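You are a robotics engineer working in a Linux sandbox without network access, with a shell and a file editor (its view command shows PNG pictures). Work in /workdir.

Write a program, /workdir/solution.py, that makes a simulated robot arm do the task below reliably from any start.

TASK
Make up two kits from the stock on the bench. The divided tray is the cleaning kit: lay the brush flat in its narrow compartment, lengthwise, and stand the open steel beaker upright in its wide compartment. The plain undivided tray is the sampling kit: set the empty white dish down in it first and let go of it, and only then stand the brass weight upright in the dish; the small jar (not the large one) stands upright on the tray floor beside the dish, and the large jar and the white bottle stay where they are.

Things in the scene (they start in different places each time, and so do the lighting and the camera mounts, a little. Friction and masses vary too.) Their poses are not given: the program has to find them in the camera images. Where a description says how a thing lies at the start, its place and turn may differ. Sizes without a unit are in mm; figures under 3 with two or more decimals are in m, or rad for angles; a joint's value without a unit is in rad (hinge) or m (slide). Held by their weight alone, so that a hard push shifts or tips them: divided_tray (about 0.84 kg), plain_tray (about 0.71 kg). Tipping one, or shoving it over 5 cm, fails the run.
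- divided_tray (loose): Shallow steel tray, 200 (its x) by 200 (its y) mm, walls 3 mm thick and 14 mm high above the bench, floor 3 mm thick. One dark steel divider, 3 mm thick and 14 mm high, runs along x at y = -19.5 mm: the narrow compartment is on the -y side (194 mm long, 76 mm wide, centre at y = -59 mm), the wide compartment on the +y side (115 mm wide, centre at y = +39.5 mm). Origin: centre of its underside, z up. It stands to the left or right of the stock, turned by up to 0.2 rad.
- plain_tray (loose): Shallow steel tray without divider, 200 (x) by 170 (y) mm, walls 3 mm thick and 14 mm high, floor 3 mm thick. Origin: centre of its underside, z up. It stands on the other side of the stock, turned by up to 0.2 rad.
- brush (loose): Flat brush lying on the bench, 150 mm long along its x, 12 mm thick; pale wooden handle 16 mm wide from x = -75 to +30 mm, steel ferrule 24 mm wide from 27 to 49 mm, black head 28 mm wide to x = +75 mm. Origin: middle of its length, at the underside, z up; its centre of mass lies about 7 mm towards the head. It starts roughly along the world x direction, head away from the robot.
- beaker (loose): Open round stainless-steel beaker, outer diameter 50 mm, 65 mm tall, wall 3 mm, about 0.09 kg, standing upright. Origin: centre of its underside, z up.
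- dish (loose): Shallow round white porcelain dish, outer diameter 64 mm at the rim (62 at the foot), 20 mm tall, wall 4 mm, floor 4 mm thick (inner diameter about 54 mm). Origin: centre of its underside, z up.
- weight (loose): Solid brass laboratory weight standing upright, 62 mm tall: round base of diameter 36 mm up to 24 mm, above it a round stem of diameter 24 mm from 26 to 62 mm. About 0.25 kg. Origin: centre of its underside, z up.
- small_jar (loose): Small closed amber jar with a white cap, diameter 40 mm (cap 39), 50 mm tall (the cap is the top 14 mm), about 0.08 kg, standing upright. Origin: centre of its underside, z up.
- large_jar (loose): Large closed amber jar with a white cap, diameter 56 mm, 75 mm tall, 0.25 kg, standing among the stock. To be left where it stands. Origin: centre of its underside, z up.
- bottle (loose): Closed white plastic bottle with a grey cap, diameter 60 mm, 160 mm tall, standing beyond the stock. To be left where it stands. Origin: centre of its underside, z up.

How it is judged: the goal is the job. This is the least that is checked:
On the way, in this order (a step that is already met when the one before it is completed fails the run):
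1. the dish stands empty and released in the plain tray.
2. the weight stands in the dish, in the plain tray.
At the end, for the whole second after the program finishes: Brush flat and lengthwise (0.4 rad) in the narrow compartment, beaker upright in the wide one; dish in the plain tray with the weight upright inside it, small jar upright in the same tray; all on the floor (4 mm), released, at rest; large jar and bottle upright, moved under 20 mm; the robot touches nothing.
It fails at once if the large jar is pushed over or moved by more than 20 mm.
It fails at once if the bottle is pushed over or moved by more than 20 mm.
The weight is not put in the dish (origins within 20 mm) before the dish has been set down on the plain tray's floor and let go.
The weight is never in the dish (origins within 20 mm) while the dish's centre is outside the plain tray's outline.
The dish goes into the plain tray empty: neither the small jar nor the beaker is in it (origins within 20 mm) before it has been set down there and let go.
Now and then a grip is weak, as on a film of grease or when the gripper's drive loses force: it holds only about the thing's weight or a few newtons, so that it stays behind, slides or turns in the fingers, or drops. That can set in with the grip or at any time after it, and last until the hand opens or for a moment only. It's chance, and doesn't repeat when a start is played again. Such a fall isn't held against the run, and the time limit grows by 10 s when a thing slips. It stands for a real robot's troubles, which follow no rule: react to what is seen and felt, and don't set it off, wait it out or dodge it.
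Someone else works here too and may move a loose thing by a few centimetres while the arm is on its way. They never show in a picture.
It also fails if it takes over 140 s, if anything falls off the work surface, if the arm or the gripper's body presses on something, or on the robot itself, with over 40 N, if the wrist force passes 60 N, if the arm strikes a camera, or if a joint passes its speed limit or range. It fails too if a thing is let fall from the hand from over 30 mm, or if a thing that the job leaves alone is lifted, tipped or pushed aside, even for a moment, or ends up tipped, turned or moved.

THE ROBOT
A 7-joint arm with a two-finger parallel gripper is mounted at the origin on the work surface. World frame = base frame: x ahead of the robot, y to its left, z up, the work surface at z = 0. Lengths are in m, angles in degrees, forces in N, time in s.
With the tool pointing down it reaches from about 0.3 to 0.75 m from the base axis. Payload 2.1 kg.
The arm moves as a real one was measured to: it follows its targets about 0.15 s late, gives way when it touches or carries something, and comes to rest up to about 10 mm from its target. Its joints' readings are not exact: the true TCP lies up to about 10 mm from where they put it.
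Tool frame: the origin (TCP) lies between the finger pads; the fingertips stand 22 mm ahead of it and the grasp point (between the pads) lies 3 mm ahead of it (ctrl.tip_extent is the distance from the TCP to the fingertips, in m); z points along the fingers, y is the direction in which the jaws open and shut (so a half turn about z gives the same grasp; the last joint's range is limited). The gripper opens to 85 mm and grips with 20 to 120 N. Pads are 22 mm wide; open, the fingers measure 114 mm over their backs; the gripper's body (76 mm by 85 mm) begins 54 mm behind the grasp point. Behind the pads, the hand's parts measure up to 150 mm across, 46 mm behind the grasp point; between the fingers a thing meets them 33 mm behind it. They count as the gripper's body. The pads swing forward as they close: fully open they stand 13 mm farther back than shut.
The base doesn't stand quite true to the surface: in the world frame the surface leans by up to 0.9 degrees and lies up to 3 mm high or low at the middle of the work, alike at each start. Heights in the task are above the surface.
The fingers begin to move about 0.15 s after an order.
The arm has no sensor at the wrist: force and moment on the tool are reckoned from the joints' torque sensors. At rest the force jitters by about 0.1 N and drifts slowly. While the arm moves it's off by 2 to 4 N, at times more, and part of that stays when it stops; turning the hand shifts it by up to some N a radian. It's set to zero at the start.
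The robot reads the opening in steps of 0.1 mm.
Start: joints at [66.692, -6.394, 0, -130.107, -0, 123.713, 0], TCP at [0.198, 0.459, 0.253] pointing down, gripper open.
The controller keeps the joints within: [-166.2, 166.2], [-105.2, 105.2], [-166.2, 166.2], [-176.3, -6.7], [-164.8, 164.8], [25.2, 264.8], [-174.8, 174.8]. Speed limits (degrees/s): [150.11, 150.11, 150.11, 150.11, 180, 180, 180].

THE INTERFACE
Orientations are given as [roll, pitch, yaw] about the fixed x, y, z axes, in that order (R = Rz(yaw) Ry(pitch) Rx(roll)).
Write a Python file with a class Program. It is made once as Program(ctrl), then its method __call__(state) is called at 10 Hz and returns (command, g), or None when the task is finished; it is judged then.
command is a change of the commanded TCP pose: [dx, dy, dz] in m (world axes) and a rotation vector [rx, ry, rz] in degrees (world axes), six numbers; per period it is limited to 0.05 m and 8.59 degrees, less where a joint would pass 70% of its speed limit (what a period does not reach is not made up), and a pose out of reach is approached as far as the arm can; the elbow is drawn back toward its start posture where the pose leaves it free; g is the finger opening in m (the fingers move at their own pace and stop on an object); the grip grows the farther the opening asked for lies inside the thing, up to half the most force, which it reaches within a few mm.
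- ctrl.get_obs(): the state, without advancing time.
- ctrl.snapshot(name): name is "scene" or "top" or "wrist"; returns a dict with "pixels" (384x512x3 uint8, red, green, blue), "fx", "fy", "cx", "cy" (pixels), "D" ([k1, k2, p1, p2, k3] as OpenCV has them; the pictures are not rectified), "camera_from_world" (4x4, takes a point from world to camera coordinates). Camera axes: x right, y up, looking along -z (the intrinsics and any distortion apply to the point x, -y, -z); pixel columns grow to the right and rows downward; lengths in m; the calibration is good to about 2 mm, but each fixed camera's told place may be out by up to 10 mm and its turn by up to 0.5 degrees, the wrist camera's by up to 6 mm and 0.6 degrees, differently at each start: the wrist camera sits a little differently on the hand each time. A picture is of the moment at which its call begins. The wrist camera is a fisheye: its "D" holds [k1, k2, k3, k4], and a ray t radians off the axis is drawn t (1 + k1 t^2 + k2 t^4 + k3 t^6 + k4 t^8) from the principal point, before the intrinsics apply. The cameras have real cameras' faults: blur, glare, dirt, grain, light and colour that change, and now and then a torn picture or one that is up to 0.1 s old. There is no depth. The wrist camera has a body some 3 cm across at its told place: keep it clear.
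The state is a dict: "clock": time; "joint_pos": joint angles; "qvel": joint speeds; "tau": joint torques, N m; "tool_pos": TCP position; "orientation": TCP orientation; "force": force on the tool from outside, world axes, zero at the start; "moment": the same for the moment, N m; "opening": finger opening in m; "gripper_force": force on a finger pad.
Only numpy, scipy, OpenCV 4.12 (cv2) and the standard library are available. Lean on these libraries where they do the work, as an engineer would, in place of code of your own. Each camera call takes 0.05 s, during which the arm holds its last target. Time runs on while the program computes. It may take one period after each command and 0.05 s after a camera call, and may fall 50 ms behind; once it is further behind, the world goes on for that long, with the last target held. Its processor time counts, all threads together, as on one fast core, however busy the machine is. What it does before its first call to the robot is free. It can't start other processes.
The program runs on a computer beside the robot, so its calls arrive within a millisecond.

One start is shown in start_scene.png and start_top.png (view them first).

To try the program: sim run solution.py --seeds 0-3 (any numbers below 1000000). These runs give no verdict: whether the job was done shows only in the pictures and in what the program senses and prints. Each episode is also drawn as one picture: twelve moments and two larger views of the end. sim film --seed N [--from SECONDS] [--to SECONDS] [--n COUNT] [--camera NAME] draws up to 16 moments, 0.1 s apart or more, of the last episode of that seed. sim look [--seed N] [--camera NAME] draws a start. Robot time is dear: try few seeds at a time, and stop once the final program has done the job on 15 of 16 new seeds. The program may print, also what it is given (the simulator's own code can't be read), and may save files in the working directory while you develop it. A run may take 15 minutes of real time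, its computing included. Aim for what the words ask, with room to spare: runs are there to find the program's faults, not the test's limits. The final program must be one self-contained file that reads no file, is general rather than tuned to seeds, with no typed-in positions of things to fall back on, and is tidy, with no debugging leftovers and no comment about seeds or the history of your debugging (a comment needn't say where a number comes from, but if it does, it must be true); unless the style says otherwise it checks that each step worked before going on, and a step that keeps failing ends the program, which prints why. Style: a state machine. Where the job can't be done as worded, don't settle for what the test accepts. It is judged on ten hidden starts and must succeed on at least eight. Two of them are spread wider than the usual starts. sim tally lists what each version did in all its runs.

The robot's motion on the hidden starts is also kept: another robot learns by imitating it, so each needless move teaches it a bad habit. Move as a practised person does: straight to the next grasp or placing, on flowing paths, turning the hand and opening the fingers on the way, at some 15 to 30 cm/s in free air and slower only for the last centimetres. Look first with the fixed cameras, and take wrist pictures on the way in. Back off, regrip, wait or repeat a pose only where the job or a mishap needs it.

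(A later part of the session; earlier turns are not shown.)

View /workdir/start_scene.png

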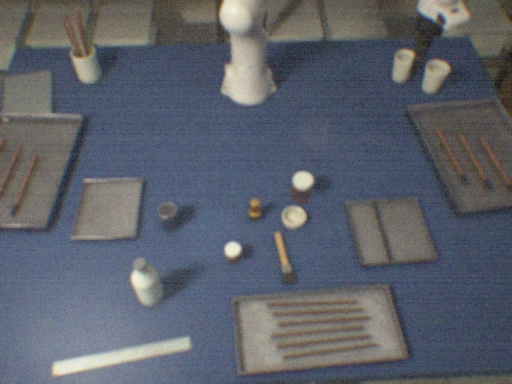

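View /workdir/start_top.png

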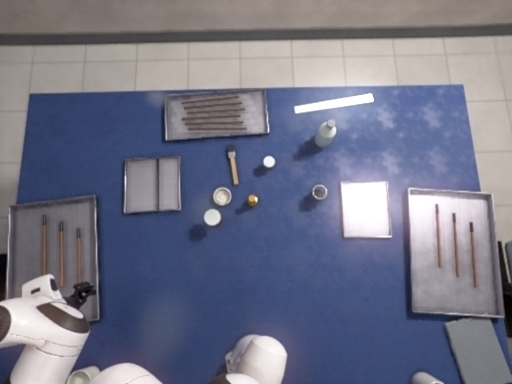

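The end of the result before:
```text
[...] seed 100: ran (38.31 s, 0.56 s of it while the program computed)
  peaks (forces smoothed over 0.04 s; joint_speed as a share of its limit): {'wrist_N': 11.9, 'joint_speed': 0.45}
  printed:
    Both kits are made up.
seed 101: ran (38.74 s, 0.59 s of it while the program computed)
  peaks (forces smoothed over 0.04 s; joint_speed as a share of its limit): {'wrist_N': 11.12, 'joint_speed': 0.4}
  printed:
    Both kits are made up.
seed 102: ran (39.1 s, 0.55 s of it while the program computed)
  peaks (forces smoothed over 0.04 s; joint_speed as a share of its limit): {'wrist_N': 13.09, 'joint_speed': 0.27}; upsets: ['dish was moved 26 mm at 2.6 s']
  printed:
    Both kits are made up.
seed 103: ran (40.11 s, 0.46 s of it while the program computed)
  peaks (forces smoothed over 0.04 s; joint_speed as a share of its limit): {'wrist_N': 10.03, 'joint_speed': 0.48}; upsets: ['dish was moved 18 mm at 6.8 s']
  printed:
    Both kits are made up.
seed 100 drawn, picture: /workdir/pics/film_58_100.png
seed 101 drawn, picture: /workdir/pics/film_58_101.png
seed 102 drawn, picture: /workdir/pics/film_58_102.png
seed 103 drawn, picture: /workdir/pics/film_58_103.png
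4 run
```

```bash
cd /workdir && cat > ends.py <<'E'
import sys,glob,os,cv2,numpy as np
ims=[]
for s in sys.argv[1:]:
    f=max(glob.glob(f'pics/film_*_{s}.png'),key=os.path.getmtime);im=cv2.imread(f)
    e=np.hstack([im[675:],cv2.resize(im[450:675,900:],None,fx=2,fy=2,interpolation=2)]);cv2.putText(e,s,(120,30),0,1,(0,255,255),2);ims.append(e)
cv2.imwrite('/tmp/e.png',np.vstack(ims))
E
python3 ends.py 100 101 102 103
```

View /tmp/e.png

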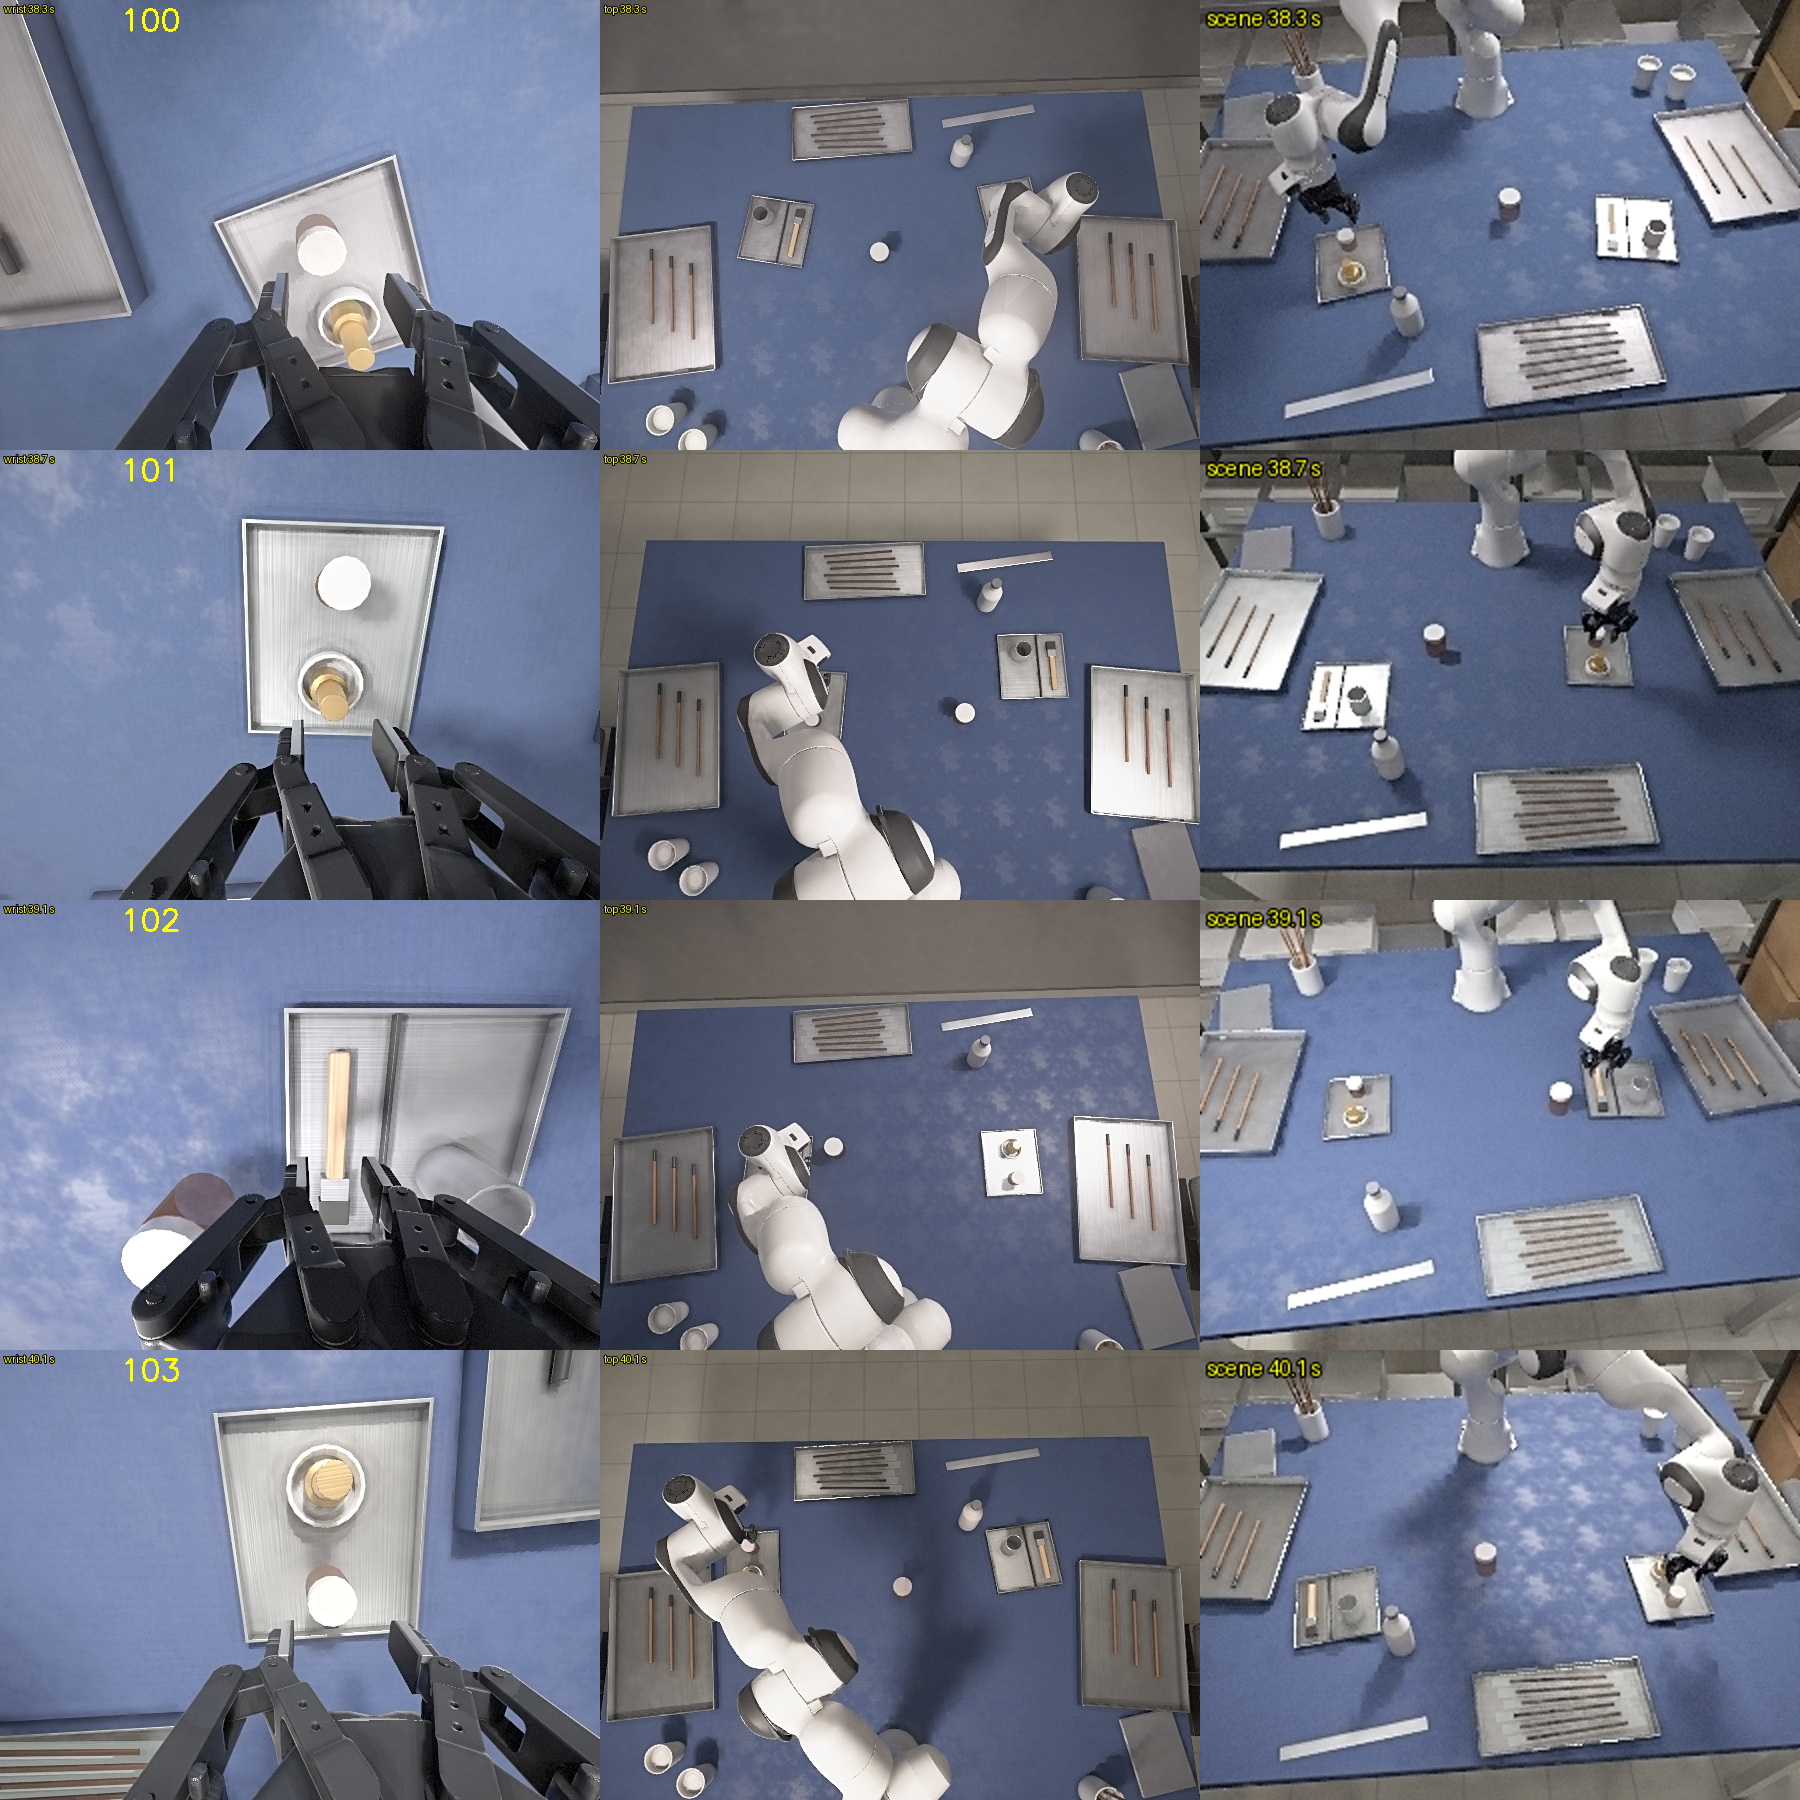

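```bash
cd /workdir && sim run solution.py --seeds 104-107 | grep -v drawn; python3 ends.py 104 105 106 107
```

View /tmp/e.png

```text
seed 104: ran (35.13 s, 0.57 s of it while the program computed)
  peaks (forces smoothed over 0.04 s; joint_speed as a share of its limit): {'wrist_N': 13.48, 'joint_speed': 0.37}
  printed:
    Both kits are made up.
seed 105: ran (40.56 s, 0.51 s of it while the program computed)
  peaks (forces smoothed over 0.04 s; joint_speed as a share of its limit): {'wrist_N': 11.79, 'joint_speed': 0.38}; upsets: ['dish was moved 29 mm at 2.7 s']
  printed:
    Both kits are made up.
seed 106: ran (38.19 s, 0.54 s of it while the program computed)
  peaks (forces smoothed over 0.04 s; joint_speed as a share of its limit): {'wrist_N': 12.01, 'joint_speed': 0.27}
  printed:
    Both kits are made up.
seed 107: ran (42.12 s, 0.52 s of it while the program computed)
  peaks (forces smoothed over 0.04 s; joint_speed as a share of its limit): {'wrist_N': 13.36, 'joint_speed': 0.45}
  printed:
    Both kits are made up.
4 run
```

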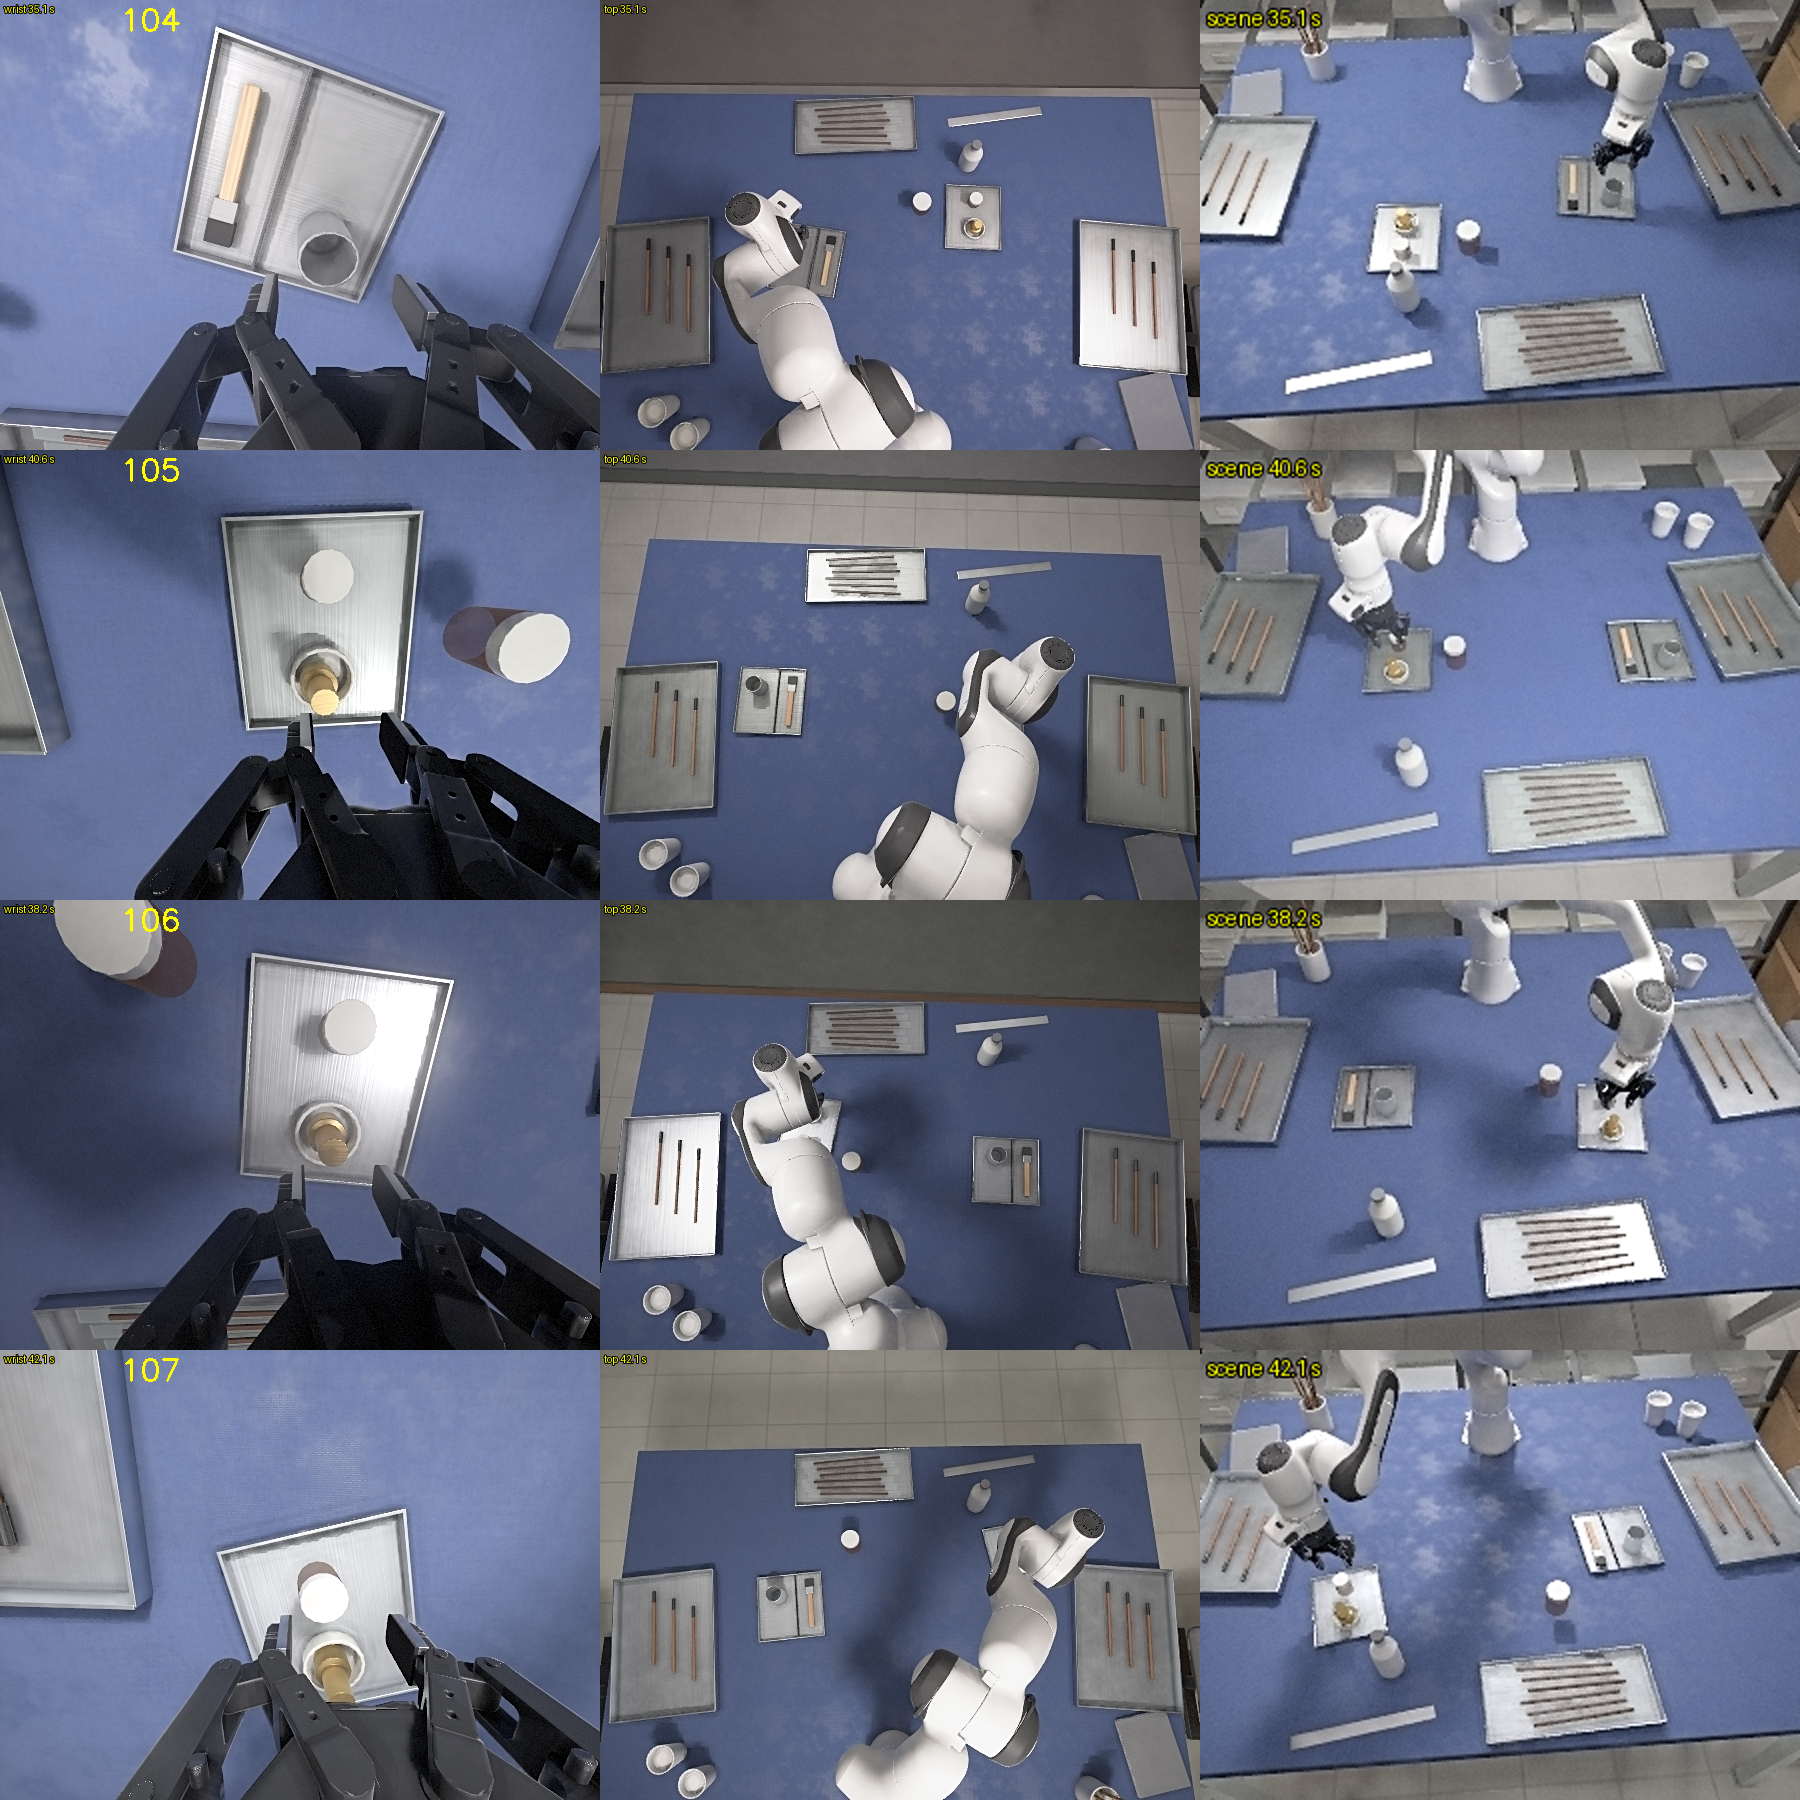

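```bash
cd /workdir && sim run solution.py --seeds 108-111 | grep -v drawn; python3 ends.py 108 109 110 111
```

View /tmp/e.png

```text
seed 108: ran (39.69 s, 0.79 s of it while the program computed)
  peaks (forces smoothed over 0.04 s; joint_speed as a share of its limit): {'wrist_N': 14.04, 'joint_speed': 0.33}; upsets: ['dish was moved 27 mm at 3.2 s']
  printed:
    The grip on the brush is weak.
    Both kits are made up.
seed 109: ran (41.49 s, 0.44 s of it while the program computed)
  peaks (forces smoothed over 0.04 s; joint_speed as a share of its limit): {'wrist_N': 11.96, 'joint_speed': 0.35}
  printed:
    Both kits are made up.
seed 110: ran (50.07 s, 1.07 s of it while the program computed)
  peaks (forces smoothed over 0.04 s; joint_speed as a share of its limit): {'wrist_N': 10.51, 'joint_speed': 0.64}
  printed:
    Both kits are made up.
seed 111: ran (40.66 s, 0.51 s of it while the program computed)
  peaks (forces smoothed over 0.04 s; joint_speed as a share of its limit): {'wrist_N': 12.88, 'joint_speed': 0.3}
  printed:
    Both kits are made up.
4 run
```

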